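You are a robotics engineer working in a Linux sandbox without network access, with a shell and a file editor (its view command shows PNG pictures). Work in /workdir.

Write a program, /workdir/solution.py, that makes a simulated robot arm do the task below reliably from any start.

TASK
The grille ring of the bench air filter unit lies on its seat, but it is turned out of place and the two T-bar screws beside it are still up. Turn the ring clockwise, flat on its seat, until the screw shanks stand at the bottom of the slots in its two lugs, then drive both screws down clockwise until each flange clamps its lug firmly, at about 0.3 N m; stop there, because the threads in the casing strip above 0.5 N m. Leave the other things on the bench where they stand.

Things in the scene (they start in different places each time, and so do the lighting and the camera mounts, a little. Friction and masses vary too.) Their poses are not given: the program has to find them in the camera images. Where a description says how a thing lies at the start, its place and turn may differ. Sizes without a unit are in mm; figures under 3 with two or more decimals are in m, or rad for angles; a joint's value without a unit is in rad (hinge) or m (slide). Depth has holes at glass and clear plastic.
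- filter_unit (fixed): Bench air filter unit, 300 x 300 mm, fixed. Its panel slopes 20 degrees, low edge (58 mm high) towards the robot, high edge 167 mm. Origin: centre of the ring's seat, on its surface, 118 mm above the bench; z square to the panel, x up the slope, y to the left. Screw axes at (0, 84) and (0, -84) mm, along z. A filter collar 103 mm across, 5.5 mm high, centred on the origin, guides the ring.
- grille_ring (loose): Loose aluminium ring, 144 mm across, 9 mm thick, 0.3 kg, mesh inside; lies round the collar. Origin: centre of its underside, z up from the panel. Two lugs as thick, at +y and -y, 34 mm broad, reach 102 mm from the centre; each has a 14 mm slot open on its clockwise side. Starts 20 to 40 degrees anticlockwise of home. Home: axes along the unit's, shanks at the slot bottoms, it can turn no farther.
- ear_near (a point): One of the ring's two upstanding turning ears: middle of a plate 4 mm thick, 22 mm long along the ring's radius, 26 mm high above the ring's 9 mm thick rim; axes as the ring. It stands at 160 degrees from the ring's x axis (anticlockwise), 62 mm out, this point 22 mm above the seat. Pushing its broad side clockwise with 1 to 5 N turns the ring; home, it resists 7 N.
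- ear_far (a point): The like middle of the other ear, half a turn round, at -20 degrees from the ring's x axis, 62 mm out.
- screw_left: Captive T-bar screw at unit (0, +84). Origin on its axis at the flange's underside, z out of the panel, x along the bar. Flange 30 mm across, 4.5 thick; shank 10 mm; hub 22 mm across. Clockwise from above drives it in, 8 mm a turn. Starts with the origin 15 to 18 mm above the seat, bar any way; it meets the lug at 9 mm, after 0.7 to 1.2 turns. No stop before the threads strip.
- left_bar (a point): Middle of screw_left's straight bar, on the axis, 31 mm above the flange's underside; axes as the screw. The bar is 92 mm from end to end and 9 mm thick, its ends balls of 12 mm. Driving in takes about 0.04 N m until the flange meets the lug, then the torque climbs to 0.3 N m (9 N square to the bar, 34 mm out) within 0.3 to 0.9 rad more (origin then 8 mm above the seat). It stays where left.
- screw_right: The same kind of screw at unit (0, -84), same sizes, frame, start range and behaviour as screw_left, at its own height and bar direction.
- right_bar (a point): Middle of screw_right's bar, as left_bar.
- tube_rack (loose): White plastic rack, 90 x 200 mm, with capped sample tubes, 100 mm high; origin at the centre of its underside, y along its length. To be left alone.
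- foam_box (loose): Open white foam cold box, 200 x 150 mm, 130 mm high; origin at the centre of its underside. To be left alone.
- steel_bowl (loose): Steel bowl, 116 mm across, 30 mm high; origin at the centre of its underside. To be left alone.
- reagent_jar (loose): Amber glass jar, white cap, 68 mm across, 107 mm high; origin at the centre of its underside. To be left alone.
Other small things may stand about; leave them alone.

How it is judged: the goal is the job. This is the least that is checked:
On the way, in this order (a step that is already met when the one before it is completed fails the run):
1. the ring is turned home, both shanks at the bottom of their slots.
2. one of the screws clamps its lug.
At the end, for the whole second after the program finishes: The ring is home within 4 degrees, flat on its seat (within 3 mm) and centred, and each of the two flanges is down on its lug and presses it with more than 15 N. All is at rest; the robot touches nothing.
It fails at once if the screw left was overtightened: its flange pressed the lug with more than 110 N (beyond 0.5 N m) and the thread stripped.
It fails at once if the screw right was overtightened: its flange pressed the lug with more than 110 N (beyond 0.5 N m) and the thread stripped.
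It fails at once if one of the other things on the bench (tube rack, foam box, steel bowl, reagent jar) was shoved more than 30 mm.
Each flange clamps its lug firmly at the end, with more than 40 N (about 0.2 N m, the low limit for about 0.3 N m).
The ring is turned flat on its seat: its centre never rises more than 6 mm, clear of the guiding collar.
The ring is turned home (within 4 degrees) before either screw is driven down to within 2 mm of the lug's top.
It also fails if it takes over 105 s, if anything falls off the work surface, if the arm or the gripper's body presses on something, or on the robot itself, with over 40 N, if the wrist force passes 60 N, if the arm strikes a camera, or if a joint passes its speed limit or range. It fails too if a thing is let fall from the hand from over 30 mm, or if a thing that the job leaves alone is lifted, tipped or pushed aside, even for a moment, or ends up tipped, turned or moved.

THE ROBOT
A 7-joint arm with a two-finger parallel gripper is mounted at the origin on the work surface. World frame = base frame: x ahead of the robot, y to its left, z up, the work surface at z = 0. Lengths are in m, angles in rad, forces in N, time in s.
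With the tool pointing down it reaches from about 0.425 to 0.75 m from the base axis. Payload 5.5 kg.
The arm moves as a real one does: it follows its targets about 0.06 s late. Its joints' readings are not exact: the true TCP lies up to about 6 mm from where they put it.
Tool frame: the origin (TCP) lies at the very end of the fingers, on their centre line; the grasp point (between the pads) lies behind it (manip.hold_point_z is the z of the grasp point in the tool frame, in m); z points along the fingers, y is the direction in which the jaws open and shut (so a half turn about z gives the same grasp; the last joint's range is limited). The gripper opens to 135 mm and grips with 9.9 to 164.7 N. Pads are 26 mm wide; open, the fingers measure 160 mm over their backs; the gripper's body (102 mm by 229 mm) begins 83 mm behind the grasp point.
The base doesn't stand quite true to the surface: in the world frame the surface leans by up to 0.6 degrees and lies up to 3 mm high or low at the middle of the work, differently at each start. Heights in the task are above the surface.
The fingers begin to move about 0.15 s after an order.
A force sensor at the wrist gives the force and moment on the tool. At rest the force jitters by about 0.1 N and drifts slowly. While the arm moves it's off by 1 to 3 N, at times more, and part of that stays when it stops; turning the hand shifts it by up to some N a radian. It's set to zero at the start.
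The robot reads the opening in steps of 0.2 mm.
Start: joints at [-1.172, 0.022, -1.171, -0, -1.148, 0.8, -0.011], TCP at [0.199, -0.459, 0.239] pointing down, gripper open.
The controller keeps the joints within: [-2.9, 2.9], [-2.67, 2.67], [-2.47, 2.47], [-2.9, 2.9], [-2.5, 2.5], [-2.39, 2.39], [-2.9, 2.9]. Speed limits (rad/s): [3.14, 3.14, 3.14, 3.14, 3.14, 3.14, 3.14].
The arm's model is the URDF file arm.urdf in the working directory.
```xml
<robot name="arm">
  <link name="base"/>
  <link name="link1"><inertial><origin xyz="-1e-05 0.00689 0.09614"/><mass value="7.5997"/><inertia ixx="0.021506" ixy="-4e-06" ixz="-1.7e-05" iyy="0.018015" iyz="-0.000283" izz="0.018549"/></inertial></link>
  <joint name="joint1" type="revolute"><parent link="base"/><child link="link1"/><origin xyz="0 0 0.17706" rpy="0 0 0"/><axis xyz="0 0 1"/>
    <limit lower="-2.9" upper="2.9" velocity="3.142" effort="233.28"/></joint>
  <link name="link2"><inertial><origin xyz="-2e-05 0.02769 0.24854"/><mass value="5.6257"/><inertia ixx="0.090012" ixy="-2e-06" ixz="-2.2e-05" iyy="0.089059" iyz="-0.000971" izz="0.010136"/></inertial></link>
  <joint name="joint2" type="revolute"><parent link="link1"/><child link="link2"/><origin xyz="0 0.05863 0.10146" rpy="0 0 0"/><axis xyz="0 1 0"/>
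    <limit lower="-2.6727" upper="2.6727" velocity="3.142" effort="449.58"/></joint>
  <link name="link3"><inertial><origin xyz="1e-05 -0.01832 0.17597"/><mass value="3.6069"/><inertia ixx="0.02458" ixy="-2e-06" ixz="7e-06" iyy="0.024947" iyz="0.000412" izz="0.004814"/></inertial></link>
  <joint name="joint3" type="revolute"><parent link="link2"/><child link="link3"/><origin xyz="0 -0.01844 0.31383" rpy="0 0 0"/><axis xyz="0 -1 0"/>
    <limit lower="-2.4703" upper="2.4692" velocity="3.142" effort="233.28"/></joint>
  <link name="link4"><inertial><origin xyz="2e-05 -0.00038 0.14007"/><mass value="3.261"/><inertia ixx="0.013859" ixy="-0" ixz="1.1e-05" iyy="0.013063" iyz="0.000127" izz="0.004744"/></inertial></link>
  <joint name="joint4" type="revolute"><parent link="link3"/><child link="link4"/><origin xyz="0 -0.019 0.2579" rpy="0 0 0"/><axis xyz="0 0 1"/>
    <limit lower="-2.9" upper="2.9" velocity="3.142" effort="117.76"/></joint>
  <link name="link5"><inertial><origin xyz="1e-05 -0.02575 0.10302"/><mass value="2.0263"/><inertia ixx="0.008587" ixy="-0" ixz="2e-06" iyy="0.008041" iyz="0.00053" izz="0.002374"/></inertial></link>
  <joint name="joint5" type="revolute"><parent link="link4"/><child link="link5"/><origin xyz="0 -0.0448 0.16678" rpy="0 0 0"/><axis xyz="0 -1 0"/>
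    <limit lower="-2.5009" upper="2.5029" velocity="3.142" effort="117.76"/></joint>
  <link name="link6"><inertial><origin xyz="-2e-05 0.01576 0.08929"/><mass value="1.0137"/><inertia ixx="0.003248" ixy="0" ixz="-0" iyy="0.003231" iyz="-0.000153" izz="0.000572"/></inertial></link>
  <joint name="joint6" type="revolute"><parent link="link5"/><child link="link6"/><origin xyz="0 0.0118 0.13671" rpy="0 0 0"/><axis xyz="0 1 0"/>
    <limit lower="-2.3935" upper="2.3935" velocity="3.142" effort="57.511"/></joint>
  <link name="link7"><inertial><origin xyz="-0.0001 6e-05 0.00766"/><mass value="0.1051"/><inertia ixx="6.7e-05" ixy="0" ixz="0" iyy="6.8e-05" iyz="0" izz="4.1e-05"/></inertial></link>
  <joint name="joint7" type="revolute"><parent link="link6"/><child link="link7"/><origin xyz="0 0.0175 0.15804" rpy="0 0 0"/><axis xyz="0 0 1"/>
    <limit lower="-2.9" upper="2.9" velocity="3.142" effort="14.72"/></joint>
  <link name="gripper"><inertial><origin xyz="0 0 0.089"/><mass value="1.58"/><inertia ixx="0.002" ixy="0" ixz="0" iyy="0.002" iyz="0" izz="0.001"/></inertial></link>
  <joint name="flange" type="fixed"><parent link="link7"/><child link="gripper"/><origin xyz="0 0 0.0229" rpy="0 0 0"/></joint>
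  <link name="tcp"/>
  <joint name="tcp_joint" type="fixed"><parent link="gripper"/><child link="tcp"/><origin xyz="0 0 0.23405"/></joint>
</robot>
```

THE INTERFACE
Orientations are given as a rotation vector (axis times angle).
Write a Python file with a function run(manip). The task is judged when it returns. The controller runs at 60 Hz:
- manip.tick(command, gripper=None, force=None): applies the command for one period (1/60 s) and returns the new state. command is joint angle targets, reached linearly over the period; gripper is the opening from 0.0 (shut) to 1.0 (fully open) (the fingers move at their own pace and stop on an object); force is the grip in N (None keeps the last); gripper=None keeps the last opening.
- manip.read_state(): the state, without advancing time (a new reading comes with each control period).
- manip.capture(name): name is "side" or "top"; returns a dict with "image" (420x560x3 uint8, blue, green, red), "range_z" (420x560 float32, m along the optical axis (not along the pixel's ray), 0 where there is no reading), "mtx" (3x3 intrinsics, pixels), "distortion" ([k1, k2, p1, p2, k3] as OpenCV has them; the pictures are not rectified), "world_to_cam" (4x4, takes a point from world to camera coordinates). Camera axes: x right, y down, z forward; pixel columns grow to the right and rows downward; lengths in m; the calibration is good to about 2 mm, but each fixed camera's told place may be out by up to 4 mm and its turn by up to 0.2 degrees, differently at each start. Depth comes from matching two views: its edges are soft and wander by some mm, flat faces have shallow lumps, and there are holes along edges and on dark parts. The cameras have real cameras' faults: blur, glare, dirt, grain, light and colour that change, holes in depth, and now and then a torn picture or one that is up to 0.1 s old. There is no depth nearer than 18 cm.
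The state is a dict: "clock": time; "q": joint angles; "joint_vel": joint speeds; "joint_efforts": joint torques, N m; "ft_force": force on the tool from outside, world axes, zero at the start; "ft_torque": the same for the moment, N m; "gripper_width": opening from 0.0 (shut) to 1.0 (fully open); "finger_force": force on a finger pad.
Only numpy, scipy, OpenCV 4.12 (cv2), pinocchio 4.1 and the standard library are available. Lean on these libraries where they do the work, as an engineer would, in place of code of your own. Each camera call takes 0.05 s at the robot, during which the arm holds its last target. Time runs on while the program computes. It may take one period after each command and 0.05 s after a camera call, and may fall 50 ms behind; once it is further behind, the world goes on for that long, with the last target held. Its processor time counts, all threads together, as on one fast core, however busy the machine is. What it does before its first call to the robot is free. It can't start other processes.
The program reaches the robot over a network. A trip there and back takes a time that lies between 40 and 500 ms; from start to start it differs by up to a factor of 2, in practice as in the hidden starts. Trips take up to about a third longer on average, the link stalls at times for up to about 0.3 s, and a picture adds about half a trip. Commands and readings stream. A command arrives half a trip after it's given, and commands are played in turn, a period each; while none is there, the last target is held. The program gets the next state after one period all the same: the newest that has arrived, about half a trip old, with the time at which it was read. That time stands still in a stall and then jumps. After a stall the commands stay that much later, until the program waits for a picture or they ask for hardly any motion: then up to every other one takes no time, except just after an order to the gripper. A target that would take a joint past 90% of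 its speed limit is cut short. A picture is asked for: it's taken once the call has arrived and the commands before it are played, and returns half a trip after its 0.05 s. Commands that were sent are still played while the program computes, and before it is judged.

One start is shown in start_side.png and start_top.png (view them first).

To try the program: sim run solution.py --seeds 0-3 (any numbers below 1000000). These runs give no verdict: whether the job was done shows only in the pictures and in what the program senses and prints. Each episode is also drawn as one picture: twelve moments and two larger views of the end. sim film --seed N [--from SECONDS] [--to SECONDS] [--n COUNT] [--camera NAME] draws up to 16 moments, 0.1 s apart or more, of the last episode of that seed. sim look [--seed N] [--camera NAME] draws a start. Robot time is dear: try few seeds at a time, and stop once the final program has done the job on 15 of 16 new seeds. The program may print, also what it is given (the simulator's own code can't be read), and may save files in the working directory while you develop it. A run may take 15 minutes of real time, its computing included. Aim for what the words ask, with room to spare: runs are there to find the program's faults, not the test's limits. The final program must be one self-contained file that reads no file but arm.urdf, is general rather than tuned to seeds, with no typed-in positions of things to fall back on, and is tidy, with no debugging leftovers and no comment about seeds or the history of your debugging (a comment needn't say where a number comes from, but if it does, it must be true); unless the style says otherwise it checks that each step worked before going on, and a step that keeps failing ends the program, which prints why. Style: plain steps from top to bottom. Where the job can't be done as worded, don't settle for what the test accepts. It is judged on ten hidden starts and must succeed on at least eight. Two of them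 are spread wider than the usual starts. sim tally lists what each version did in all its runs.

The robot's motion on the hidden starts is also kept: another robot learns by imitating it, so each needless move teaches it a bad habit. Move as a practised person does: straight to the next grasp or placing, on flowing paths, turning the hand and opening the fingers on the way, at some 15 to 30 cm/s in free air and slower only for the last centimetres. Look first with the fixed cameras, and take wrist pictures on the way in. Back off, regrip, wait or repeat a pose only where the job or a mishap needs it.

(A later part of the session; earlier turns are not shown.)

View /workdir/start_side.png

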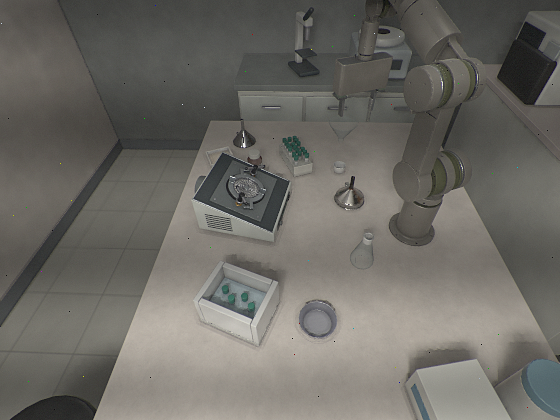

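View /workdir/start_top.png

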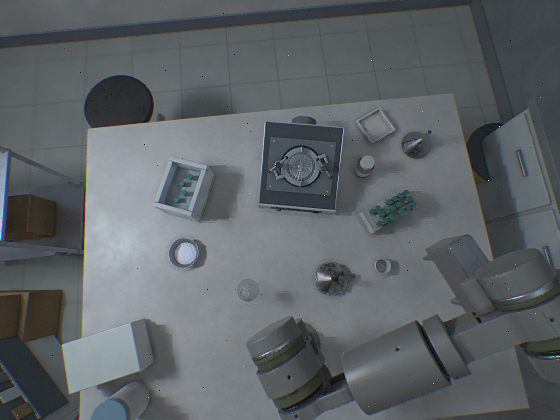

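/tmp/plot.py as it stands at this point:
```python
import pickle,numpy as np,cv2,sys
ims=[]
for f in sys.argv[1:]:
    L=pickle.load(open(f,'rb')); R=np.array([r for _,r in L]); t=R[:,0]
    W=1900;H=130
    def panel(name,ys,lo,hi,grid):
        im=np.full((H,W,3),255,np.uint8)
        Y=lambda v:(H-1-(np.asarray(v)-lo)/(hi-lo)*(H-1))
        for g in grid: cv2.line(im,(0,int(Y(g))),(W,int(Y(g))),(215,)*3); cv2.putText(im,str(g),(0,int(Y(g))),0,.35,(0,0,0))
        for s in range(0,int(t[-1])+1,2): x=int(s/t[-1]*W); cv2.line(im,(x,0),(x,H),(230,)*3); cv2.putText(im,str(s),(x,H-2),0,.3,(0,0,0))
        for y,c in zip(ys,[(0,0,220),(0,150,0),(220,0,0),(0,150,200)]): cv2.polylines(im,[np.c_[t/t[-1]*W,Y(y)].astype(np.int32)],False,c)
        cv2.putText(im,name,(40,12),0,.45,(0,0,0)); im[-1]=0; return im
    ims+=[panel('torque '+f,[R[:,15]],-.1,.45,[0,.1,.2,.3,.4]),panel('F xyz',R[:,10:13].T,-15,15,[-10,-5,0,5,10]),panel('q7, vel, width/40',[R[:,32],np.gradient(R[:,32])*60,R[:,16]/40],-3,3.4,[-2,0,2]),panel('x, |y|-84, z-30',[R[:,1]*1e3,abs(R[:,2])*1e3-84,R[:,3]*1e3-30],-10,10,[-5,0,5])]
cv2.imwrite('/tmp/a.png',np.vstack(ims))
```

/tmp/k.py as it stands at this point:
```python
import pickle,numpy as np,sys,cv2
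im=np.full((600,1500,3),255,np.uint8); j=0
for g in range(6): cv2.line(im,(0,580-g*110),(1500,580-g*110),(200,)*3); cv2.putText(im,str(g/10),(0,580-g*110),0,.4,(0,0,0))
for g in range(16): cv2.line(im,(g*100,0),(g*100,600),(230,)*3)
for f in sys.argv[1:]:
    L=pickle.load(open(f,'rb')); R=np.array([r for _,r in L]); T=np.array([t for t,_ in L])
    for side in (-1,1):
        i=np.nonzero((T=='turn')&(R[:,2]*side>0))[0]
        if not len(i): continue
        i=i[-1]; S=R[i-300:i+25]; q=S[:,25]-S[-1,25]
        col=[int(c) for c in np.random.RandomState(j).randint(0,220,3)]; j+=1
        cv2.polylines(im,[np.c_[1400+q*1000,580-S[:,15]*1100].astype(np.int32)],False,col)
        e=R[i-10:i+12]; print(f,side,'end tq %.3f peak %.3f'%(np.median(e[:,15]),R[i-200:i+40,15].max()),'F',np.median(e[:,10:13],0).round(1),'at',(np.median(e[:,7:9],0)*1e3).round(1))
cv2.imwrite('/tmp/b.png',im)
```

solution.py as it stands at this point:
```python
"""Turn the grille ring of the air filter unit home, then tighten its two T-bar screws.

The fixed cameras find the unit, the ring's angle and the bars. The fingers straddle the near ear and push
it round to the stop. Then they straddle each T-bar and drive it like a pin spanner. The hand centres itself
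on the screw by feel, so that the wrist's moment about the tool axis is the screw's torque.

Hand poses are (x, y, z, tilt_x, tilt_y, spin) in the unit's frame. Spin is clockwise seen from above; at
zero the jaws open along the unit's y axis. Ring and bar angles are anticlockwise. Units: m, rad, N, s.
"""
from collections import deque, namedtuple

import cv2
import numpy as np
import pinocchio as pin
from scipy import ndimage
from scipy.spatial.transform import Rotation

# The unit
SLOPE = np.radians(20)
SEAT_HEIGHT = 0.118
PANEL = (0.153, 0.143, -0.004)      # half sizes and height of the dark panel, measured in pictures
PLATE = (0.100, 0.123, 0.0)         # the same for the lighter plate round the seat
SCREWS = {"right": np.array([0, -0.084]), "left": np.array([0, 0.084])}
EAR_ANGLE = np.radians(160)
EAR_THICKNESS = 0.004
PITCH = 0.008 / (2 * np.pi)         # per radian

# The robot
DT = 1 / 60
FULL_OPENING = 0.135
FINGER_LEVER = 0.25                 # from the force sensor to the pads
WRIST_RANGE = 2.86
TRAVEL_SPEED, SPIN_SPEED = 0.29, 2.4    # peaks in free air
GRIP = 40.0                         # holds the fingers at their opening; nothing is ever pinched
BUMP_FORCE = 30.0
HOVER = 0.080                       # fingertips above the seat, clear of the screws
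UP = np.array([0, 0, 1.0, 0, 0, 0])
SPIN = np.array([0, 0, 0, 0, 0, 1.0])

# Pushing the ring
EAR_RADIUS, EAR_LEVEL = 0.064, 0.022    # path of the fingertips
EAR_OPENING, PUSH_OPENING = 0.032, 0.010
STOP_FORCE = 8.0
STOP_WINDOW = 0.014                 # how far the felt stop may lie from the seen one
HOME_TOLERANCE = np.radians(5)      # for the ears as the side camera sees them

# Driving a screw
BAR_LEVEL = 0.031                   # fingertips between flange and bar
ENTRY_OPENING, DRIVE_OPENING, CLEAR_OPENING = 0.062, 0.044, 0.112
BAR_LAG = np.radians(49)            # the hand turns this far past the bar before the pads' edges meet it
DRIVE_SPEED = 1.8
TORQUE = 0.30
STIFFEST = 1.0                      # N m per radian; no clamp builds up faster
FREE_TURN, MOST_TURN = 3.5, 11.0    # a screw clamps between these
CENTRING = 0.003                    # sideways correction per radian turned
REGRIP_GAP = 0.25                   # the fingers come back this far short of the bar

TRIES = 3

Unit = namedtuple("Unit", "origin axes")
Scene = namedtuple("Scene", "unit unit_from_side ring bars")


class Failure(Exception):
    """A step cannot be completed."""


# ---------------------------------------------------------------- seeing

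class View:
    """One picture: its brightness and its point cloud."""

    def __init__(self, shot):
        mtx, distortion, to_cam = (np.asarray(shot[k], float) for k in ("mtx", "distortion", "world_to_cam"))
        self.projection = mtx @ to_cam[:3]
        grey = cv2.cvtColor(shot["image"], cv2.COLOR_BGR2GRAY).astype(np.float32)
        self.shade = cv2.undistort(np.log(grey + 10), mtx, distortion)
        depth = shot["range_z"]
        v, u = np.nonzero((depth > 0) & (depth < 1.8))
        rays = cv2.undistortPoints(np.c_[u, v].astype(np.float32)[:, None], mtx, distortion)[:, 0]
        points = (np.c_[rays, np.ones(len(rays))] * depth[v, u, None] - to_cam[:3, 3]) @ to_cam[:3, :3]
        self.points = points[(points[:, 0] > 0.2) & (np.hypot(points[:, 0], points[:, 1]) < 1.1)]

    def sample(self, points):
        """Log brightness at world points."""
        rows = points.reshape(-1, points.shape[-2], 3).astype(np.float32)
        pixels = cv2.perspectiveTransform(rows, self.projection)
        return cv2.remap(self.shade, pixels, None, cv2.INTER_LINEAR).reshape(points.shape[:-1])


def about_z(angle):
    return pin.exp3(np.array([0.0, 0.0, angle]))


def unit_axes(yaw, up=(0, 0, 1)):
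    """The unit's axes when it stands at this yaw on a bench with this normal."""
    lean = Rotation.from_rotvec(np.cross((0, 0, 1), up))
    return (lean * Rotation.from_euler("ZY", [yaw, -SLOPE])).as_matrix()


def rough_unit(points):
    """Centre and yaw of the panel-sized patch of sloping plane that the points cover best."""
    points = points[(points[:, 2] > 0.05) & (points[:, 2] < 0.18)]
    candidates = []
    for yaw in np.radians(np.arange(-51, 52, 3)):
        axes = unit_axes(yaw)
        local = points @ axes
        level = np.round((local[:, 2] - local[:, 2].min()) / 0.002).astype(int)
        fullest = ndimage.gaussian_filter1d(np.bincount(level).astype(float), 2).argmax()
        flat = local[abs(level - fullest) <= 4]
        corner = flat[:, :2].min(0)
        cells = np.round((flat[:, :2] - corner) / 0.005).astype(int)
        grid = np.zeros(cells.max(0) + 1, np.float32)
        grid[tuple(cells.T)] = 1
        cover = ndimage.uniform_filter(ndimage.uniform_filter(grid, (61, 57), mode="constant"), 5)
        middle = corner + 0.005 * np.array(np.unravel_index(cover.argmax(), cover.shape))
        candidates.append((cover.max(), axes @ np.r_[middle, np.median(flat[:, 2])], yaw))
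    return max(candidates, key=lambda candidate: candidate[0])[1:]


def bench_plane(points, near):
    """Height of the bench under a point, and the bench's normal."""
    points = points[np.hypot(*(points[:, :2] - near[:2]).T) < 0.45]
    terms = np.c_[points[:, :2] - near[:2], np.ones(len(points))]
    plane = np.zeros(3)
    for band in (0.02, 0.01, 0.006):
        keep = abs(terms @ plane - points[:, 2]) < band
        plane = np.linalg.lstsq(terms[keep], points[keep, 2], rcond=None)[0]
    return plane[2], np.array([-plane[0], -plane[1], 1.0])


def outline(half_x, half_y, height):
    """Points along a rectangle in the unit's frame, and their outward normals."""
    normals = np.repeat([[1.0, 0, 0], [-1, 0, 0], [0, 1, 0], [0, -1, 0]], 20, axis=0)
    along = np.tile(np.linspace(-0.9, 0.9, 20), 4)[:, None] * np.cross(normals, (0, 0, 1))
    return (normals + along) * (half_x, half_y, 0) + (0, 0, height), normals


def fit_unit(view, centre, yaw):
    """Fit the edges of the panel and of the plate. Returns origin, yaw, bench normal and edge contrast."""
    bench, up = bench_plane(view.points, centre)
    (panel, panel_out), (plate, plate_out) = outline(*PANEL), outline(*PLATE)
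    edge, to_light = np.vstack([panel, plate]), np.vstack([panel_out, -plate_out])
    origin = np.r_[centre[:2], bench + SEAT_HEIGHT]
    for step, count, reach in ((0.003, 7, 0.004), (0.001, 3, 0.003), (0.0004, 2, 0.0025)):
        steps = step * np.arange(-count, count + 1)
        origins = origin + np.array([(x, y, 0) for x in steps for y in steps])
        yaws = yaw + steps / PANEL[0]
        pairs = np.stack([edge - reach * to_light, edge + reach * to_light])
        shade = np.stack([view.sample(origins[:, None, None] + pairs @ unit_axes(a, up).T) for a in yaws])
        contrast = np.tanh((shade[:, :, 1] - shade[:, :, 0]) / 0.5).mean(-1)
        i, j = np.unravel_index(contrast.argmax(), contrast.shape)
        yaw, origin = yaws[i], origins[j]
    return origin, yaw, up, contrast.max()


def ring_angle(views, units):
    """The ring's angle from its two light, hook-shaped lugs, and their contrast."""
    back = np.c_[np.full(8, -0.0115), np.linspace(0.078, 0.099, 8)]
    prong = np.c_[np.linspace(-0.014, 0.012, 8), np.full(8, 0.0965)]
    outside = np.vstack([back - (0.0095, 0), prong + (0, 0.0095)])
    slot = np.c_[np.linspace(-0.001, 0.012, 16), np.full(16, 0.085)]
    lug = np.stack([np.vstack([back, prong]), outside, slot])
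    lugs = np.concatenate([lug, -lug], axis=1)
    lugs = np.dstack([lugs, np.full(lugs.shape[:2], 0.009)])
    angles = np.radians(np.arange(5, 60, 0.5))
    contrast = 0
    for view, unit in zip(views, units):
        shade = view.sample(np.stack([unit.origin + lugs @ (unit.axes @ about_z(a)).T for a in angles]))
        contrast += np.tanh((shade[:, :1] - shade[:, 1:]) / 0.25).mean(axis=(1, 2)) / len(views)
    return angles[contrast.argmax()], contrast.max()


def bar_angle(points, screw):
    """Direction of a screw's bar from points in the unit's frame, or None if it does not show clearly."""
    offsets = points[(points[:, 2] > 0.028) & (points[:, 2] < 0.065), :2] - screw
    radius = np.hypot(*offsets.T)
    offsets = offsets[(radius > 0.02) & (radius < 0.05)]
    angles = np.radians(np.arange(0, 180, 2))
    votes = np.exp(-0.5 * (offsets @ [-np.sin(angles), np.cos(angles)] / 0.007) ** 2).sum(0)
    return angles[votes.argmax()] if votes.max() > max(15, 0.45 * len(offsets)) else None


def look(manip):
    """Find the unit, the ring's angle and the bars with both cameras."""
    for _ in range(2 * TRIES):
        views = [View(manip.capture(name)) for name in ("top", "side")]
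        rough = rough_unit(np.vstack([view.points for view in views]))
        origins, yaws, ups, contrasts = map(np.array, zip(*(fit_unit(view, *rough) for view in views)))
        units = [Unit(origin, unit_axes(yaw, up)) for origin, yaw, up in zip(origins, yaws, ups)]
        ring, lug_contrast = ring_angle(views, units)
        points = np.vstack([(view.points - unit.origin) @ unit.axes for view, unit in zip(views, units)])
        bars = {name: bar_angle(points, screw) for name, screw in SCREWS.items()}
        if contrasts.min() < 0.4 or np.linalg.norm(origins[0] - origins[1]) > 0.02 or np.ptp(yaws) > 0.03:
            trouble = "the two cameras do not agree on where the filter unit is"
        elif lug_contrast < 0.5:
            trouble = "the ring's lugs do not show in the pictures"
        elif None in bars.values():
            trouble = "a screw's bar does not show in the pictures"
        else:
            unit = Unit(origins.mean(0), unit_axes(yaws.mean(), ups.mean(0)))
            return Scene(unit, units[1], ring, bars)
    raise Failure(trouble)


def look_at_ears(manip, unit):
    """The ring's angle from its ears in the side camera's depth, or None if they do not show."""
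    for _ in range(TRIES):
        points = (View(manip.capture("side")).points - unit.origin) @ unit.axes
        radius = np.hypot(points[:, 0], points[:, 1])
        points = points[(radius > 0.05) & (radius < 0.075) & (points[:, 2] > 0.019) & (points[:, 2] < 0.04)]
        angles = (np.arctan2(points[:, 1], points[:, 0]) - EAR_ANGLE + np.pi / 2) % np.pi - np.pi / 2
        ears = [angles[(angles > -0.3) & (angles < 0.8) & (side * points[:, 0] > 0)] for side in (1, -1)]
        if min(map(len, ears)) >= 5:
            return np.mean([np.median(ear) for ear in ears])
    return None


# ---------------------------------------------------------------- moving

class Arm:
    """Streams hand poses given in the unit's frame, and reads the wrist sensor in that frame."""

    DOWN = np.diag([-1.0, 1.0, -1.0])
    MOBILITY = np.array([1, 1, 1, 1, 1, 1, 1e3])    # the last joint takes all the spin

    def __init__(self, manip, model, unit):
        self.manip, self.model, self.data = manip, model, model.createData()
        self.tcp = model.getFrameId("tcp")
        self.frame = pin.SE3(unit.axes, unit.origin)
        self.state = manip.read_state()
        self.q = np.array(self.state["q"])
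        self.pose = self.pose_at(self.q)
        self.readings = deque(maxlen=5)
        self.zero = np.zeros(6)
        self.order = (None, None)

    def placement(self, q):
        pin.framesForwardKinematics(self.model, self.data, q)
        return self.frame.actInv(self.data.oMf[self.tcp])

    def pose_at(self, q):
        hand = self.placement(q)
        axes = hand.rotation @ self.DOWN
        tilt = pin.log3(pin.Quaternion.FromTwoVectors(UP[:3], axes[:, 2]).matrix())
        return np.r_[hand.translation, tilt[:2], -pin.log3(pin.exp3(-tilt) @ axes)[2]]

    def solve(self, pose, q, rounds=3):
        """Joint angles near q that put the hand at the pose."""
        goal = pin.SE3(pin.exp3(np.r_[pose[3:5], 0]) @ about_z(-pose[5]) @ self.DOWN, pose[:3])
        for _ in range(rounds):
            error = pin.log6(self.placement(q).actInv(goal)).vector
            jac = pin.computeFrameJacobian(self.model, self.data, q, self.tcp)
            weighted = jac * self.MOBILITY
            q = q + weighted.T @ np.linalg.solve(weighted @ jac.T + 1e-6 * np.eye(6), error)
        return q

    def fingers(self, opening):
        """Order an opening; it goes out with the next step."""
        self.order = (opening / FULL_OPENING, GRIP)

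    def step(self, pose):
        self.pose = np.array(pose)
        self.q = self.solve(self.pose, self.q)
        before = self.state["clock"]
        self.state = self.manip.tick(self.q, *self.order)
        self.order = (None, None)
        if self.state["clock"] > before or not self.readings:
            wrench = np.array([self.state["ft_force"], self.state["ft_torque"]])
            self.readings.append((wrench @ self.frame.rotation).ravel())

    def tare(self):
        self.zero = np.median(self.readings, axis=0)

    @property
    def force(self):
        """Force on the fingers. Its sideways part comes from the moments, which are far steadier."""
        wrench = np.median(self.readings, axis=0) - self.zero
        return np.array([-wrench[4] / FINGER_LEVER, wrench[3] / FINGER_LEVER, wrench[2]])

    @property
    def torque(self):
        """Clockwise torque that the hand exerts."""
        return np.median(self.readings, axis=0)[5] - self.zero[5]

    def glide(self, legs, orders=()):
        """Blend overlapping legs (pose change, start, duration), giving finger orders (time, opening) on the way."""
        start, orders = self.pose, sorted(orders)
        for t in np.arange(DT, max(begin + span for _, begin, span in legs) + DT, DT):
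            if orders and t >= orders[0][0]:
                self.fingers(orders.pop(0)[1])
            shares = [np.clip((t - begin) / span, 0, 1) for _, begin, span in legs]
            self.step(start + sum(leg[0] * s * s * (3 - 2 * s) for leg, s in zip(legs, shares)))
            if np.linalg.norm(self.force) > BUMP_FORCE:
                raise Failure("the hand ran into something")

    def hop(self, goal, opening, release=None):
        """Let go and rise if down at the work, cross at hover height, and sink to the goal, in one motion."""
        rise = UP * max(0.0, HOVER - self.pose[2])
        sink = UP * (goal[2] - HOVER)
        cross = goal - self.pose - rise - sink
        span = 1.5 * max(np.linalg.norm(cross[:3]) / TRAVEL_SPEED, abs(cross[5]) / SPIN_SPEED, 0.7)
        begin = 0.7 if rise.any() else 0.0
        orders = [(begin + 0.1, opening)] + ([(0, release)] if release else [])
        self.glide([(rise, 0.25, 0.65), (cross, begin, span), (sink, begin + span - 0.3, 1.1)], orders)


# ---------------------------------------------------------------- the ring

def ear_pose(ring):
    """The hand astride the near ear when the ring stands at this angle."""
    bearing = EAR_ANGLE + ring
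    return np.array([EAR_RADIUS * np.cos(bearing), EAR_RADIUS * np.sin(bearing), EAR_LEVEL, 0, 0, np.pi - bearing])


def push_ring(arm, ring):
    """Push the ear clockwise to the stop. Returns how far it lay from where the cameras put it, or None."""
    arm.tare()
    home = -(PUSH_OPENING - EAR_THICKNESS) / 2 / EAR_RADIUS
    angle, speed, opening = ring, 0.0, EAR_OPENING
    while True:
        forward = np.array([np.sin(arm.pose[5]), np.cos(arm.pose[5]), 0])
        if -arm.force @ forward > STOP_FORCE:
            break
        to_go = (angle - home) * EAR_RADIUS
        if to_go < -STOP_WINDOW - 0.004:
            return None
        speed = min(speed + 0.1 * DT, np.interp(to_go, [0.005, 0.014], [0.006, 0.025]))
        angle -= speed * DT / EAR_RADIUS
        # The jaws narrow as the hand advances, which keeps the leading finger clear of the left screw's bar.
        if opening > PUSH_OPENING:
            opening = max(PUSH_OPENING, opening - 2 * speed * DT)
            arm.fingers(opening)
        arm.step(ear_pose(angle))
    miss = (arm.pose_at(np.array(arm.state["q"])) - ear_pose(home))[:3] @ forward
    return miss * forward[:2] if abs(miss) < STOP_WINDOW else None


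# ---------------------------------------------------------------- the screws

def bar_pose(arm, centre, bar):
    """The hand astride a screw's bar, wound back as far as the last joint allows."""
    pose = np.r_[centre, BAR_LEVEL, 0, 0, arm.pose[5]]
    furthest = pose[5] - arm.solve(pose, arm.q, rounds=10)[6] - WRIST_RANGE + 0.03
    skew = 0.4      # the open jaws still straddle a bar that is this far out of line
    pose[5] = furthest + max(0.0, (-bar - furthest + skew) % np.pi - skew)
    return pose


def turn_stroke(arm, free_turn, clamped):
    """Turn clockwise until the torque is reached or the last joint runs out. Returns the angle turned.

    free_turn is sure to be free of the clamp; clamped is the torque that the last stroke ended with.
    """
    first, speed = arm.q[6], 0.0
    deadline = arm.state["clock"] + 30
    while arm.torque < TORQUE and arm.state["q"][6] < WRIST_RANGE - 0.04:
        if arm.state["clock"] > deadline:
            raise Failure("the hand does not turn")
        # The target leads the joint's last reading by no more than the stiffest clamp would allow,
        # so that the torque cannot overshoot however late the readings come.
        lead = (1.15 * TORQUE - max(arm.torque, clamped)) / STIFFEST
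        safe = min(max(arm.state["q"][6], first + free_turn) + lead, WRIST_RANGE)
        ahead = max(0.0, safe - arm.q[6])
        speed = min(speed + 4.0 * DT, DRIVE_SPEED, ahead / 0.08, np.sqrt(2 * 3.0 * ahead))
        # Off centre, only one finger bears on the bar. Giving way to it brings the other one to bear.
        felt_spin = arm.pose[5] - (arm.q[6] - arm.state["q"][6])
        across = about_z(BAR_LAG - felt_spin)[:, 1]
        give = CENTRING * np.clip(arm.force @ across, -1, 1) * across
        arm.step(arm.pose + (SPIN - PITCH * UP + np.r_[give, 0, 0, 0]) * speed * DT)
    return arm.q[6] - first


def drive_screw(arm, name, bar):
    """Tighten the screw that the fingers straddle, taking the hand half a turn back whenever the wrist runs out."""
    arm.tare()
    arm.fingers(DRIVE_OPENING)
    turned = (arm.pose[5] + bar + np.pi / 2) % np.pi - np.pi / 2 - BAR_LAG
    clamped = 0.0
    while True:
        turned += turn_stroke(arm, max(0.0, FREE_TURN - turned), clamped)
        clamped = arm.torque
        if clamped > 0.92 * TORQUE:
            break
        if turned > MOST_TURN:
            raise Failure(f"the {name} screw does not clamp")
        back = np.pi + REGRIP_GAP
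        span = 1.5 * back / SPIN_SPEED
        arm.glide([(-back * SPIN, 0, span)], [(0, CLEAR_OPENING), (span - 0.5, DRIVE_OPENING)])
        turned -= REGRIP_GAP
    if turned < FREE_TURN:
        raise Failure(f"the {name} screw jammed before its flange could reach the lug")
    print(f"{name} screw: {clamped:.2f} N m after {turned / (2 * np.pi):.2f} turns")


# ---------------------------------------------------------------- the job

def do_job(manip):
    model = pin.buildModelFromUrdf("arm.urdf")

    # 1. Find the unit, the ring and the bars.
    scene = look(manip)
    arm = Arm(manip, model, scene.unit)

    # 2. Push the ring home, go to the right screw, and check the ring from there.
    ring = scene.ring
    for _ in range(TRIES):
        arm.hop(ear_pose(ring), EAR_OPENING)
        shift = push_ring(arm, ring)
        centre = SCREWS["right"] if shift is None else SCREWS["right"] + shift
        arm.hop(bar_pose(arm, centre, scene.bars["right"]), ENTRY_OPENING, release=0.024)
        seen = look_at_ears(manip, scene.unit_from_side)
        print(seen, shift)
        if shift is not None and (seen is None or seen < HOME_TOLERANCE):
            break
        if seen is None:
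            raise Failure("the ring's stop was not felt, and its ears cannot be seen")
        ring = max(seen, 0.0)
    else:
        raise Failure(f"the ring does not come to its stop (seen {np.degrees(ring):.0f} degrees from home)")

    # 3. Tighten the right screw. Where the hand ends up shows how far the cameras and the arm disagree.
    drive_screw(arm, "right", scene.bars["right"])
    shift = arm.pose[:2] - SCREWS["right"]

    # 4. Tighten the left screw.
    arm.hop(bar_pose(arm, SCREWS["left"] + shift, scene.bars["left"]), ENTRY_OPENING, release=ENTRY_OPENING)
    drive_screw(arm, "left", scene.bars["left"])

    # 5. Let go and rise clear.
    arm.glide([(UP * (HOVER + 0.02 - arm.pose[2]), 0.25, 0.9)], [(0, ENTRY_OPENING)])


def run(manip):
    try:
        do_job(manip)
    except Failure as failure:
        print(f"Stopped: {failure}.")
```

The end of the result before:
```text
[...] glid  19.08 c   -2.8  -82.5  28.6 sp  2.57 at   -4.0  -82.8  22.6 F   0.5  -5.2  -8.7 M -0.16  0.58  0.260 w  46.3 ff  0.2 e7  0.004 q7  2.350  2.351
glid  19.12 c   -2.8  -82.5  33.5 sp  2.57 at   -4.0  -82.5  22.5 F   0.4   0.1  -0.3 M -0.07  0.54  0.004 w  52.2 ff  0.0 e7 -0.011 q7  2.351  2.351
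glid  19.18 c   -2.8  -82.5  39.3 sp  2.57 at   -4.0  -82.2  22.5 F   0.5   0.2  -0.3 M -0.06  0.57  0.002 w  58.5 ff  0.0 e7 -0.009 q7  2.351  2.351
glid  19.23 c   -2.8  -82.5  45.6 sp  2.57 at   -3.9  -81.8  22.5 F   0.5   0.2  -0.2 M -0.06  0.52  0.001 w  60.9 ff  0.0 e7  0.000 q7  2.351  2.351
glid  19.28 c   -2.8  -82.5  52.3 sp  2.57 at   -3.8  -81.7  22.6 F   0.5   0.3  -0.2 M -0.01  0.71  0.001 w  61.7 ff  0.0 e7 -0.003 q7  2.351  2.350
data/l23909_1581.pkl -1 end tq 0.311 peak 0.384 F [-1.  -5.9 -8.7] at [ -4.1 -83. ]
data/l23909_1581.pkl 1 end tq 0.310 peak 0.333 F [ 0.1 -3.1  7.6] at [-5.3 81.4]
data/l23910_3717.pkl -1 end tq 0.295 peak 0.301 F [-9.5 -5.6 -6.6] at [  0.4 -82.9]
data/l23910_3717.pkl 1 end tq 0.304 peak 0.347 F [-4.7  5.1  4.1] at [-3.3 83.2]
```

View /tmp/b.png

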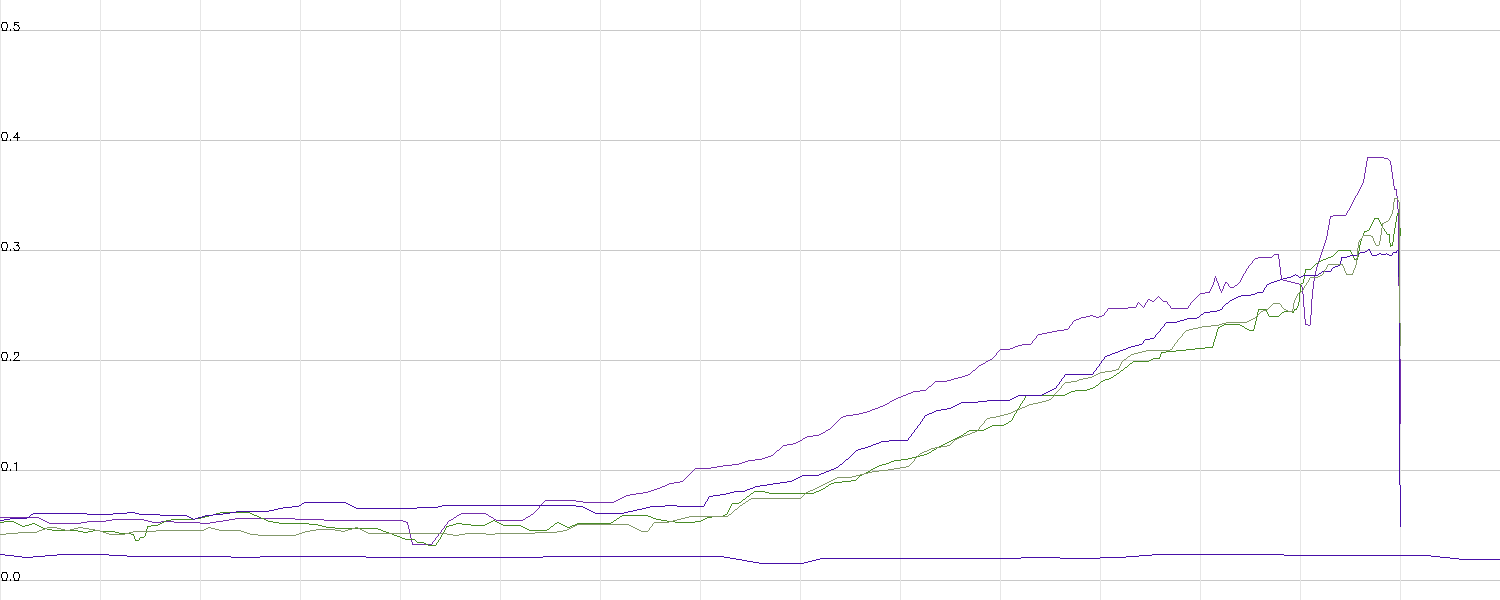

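```bash
cd /workdir; python3 - <<'E'
s=open('solution.py').read()
s=s.replace("maxlen=5","maxlen=7").replace("STIFFEST = 1.0  ","STIFFEST = 0.9  ")
a=s.index('def turn_stroke'); b=s.index('def drive_screw')
s=s[:a]+'''def turn_stroke(arm, free_turn, torque):
    """Turn clockwise until the screw is tight or the last joint runs out. Returns the angle turned and the torque.

    free_turn is sure to be free of the clamp; torque is what the screw has reached so far.
    """
    first, speed = arm.q[6], 0.0
    deadline = arm.state["clock"] + 30
    while torque < TORQUE and arm.state["q"][6] < WRIST_RANGE - 0.05:
        if arm.state["clock"] > deadline:
            raise Failure("the hand does not turn")
        # The target leads the joint's last reading by no more than the stiffest clamp would allow,
        # so that the torque cannot overshoot however late the readings come.
        lead = (1.15 * TORQUE - torque) / STIFFEST
        ahead = max(0.0, min(max(arm.state["q"][6], first + free_turn) + lead, WRIST_RANGE) - arm.q[6])
        speed = min(speed + 4.0 * DT, DRIVE_SPEED, ahead / 0.1, np.sqrt(2 * 3.0 * ahead))
        # Off centre, only one finger bears on the bar. Giving way to it brings the other one to bear;
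        # giving way a little ahead of the turn also takes out the offset along the bar.
        bar = BAR_LAG - arm.pose[5]
        bearing = arm.force @ about_z(bar + arm.q[6] - arm.state["q"][6])[:, 1]
        give = CENTRING * np.clip(bearing, -1, 1) * about_z(bar - np.pi / 4)[:, 1]
        arm.step(arm.pose + (SPIN - PITCH * UP + np.r_[give, 0, 0, 0]) * speed * DT)
        torque = max(torque, arm.torque)
    return arm.q[6] - first, torque


'''+s[b:]
s=s.replace('''    clamped = 0.0
    while True:
        turned += turn_stroke(arm, max(0.0, FREE_TURN - turned), clamped)
        clamped = arm.torque
        if clamped > 0.92''','''    torque = 0.0
    while True:
        stroke, torque = turn_stroke(arm, max(0.0, FREE_TURN - turned), torque)
        turned += stroke
        if torque > 0.92''').replace("{clamped:.2f}","{torque:.2f}")
open('solution.py','w').write(s)
E
cat > probe.py <<'E'

_drive=drive_screw; _END={}
def drive_screw(arm,name,bar):
    _drive(arm,name,bar); _END[name]=arm.pose.copy()
    if name=='left':
        p=_END['right'].copy(); p[5]-=.5
        arm.hop(p,ENTRY_OPENING,release=ENTRY_OPENING); arm.fingers(DRIVE_OPENING); arm.tare()
        arm.glide([(.3*SPIN,0,.7)]); out=[]
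        for i in range(110):
            arm.step(arm.pose+SPIN*.15*DT)
            if i%8==0: out.append((round(float(arm.pose[5]-arm.q[6]+arm.state['q'][6]-_END['right'][5]),3),round(float(arm.torque),2)))
        print(out)
E
cat solution.py devtail.py probe.py > dev.py; sim run dev.py --seeds 2-4; python3 /tmp/plot.py $(ls -t data/l[0-9]*.pkl | head -3);  python3 /tmp/k.py $(ls -t data/l[0-9]*.pkl | head -3)
```

View /tmp/a.png

```text
seed 2: ran (45.74 s, 0.07 s of it while the program computed)
  peaks (forces smoothed over 0.04 s; joint_speed as a share of its limit): {'wrist_N': 19.77, 'joint_speed': 0.88}
  printed:
    0.013113745249944131 [-0.0020148  -0.00507241]
    right screw: 0.31 N m after 1.02 turns
    left screw: 0.30 N m after 1.10 turns
    [(-0.384, 0.0), (-0.306, -0.0), (-0.235, -0.0), (-0.203, -0.0), (-0.181, 0.0), (-0.162, 0.0), (-0.142, 0.0), (-0.122, 0.0), (-0.101, 0.04), (-0.082, 0.12), (-0.062, 0.26), (-0.043, 0.31), (-0.023, 0.37), (-0.004, 0.39)]
    log 24015_6010 3 shots
seed 3: ran (45.58 s, 0.07 s of it while the program computed)
  peaks (forces smoothed over 0.04 s; joint_speed as a share of its limit): {'wrist_N': 19.22, 'joint_speed': 0.84}
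  printed:
    -0.008839857132491913 [0.00037882 0.00076694]
    right screw: 0.30 N m after 1.22 turns
    left screw: 0.30 N m after 0.94 turns
    [(-0.353, 0.0), (-0.29, -0.0), (-0.218, -0.01), (-0.197, -0.01), (-0.174, 0.0), (-0.155, 0.0), (-0.132, 0.0), (-0.113, 0.0), (-0.092, 0.03), (-0.074, 0.12), (-0.054, 0.24), (-0.033, 0.28), (-0.014, 0.33), (0.004, 0.37)]
    log 24013_1984 3 shots
seed 4: ran (44.76 s, 0.07 s of it while the program computed)
  peaks (forces smoothed over 0.04 s; joint_speed as a share of its limit): {'wrist_N': 16.65, 'joint_speed': 0.86}
  printed:
    -0.0037100299178851603 [0.00019448 0.00038115]
    right screw: 0.30 N m after 1.05 turns
    left screw: 0.30 N m after 0.92 turns
    [(-0.341, 0.0), (-0.261, 0.0), (-0.207, -0.01), (-0.188, 0.0), (-0.168, 0.0), (-0.147, 0.0), (-0.127, 0.0), (-0.107, 0.0), (-0.086, 0.06), (-0.067, 0.07), (-0.047, 0.12), (-0.027, 0.19), (-0.008, 0.24), (0.013, 0.34)]
    log 24015_2579 3 shots
seed 2 drawn, picture: /workdir/pics/film_16_2.png
seed 3 drawn, picture: /workdir/pics/film_16_3.png
seed 4 drawn, picture: /workdir/pics/film_16_4.png
3 run
data/l24015_2579.pkl -1 end tq 0.297 peak 0.322 F [ 6.8 -1.3 -3.3] at [ -3.8 -77. ]
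data/l24015_2579.pkl 1 end tq 0.302 peak 0.351 F [-9.9 -6.4  5.2] at [-2.4 83.1]
data/l24015_6010.pkl -1 end tq 0.313 peak 0.353 F [-10.   -5.6   8.7] at [ -9.4 -82.9]
data/l24015_6010.pkl 1 end tq 0.305 peak 0.333 F [ 6.7 10.7 -6.3] at [-14.8  85.9]
data/l24013_1984.pkl -1 end tq 0.304 peak 0.344 F [-10.6   3.5   3.7] at [ -4.5 -83.6]
data/l24013_1984.pkl 1 end tq 0.301 peak 0.314 F [ 7.1 10.4 -4.7] at [-8.8 87.5]
```

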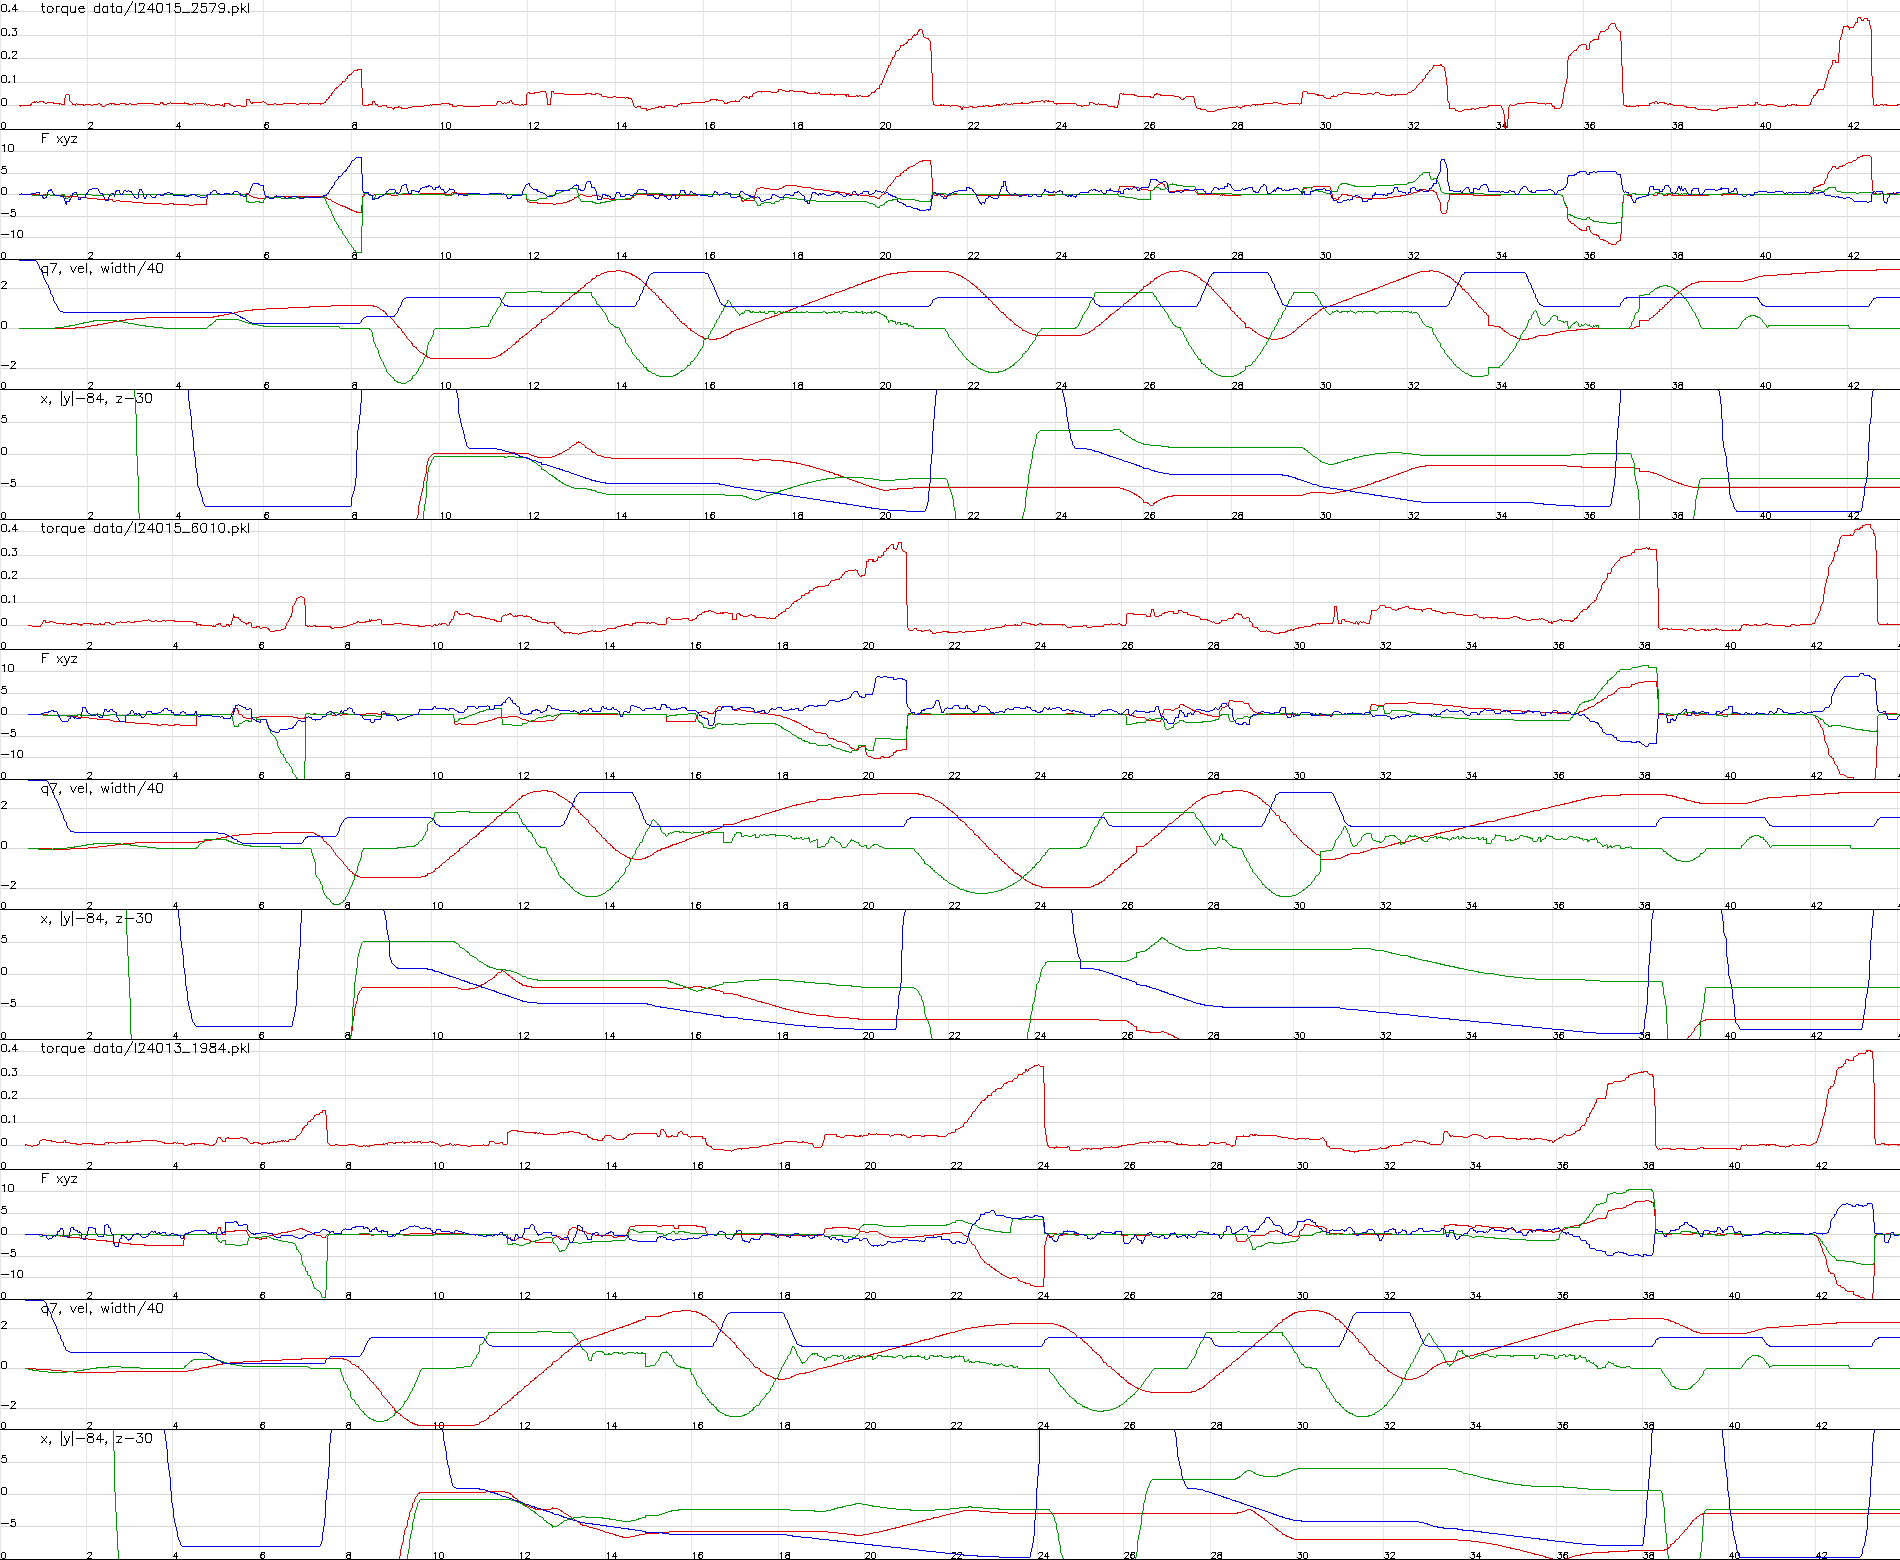

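```bash
cd /workdir; cat > /tmp/c.py <<'E'
import pickle,numpy as np,sys,cv2
tiles=[]
for f in sys.argv[1:]:
    L=pickle.load(open(f,'rb')); R=np.array([r for _,r in L]); T=np.array([t for t,_ in L]); row=[]
    for side in (-1,1):
        S=R[(T=='turn')&(R[:,2]*side>0)]
        sp=S[:,6]-(S[:,32]-S[:,25]); al=np.radians(49)-sp
        n=np.c_[-np.sin(al),np.cos(al)]; b=np.c_[np.cos(al),np.sin(al)]
        fn=(S[:,10:12]*n).sum(1); fb=(S[:,10:12]*b).sum(1)
        m=abs(fn)>.7
        g=np.arange(-20,20.1,.25)*1e-3; C=np.stack(np.meshgrid(g,g,indexing='ij'),-1)+[0,side*.084]
        w=np.abs(np.gradient(sp))
        ll=np.zeros(C.shape[:2])
        for k in np.nonzero(m)[0]:
            d=np.sign(fn[k])*((C-S[k,7:9])@n[k]); ll+=w[k]*10*np.log(.05+.95/(1+np.exp(-d/.0004)))
        p=np.exp(ll-ll.max()); p/=p.sum(); c=(C*p[...,None]).sum((0,1)); sd=np.sqrt(((C-c)**2*p[...,None]).sum((0,1)))
        d=np.sign(fn)*((c-S[:,7:9])*n).sum(1)
        e=S[-1,7:9]-c; F=S[-1,10:12]
        print(f[5:],side,'c',(c*1e3).round(1),'sd',(sd*1e3).round(1),'wrong %.2f'%(d[m]<-.0005).mean(),'end e',(e*1e3).round(1),'corr %.3f'%(e[0]*F[1]-e[1]*F[0]),'ang',np.degrees(np.percentile(np.arctan(fb/fn)[m],[10,50,90])).round(),'r %.1f'%(1e3*S[-1,15]/abs(fn[-1])), 'free fn %.1f'%np.median(abs(fn[m])))
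        im=np.full((200,900,3),255,np.uint8); x=np.arange(len(S))*900/len(S); cv2.line(im,(0,100),(900,100),(200,)*3)
        cv2.polylines(im,[np.c_[x,100-fn*15].astype(np.int32)],False,(0,0,255)); cv2.polylines(im,[np.c_[x,100-((c-S[:,7:9])*n).sum(1)*15000].astype(np.int32)],False,(255,0,0)); im[-1]=0;row.append(im)
    tiles.append(np.hstack(row))
cv2.imwrite('/tmp/b.png',np.vstack(tiles))
E
python3 /tmp/c.py data/l239*.pkl data/l240*.pkl
```

View /tmp/b.png

```text
l23909_1581.pkl -1 c [ -3.6 -85. ] sd [0.3 0.4] wrong 0.04 end e [-0.5  2. ] corr 0.005 ang [-56. -31.  30.] r 585.2 free fn 2.1
l23909_1581.pkl 1 c [-5.5 81.1] sd [0.2 0.2] wrong 0.00 end e [0.2 0.2] corr -0.001 ang [-62. -32.  36.] r 2130.4 free fn 1.1
l23910_3717.pkl -1 c [ -2.4 -82.9] sd [0.5 0.5] wrong 0.02 end e [ 2.9 -0. ] corr -0.016 ang [-42. -25.   6.] r 30.1 free fn 1.8
l23910_3717.pkl 1 c [-3.7 84.3] sd [0.2 0.2] wrong 0.00 end e [ 0.3 -1.1] corr -0.003 ang [-43. -15.  46.] r 62.9 free fn 1.7
l24013_1984.pkl -1 c [ -5.2 -81.6] sd [0.3 0.3] wrong 0.00 end e [ 0.7 -2. ] corr -0.018 ang [-47. -38.  24.] r 28.4 free fn 1.7
l24013_1984.pkl 1 c [-6.3 84.5] sd [0.3 0.4] wrong 0.00 end e [-2.5  3. ] corr -0.048 ang [-51. -44.   3.] r 34.0 free fn 1.5
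l24015_2579.pkl -1 c [ -3.6 -82.1] sd [0.3 0.4] wrong 0.00 end e [-0.2  5.1] corr -0.034 ang [-47. -40.  19.] r 44.7 free fn 1.5
l24015_2579.pkl 1 c [-2.4 84.6] sd [0.3 0.4] wrong 0.01 end e [-0.  -1.5] corr -0.014 ang [-52. -42.   9.] r 30.7 free fn 1.7
l24015_6010.pkl -1 c [-10.7 -86.4] sd [1.1 0.6] wrong 0.00 end e [1.2 3.5] corr 0.028 ang [-44. -36. -29.] r 33.6 free fn 2.1
l24015_6010.pkl 1 c [-10.5  79.1] sd [0.4 0.7] wrong 0.00 end e [-4.4  6.8] corr -0.090 ang [-43. -34.  -8.] r 32.8 free fn 1.8
```

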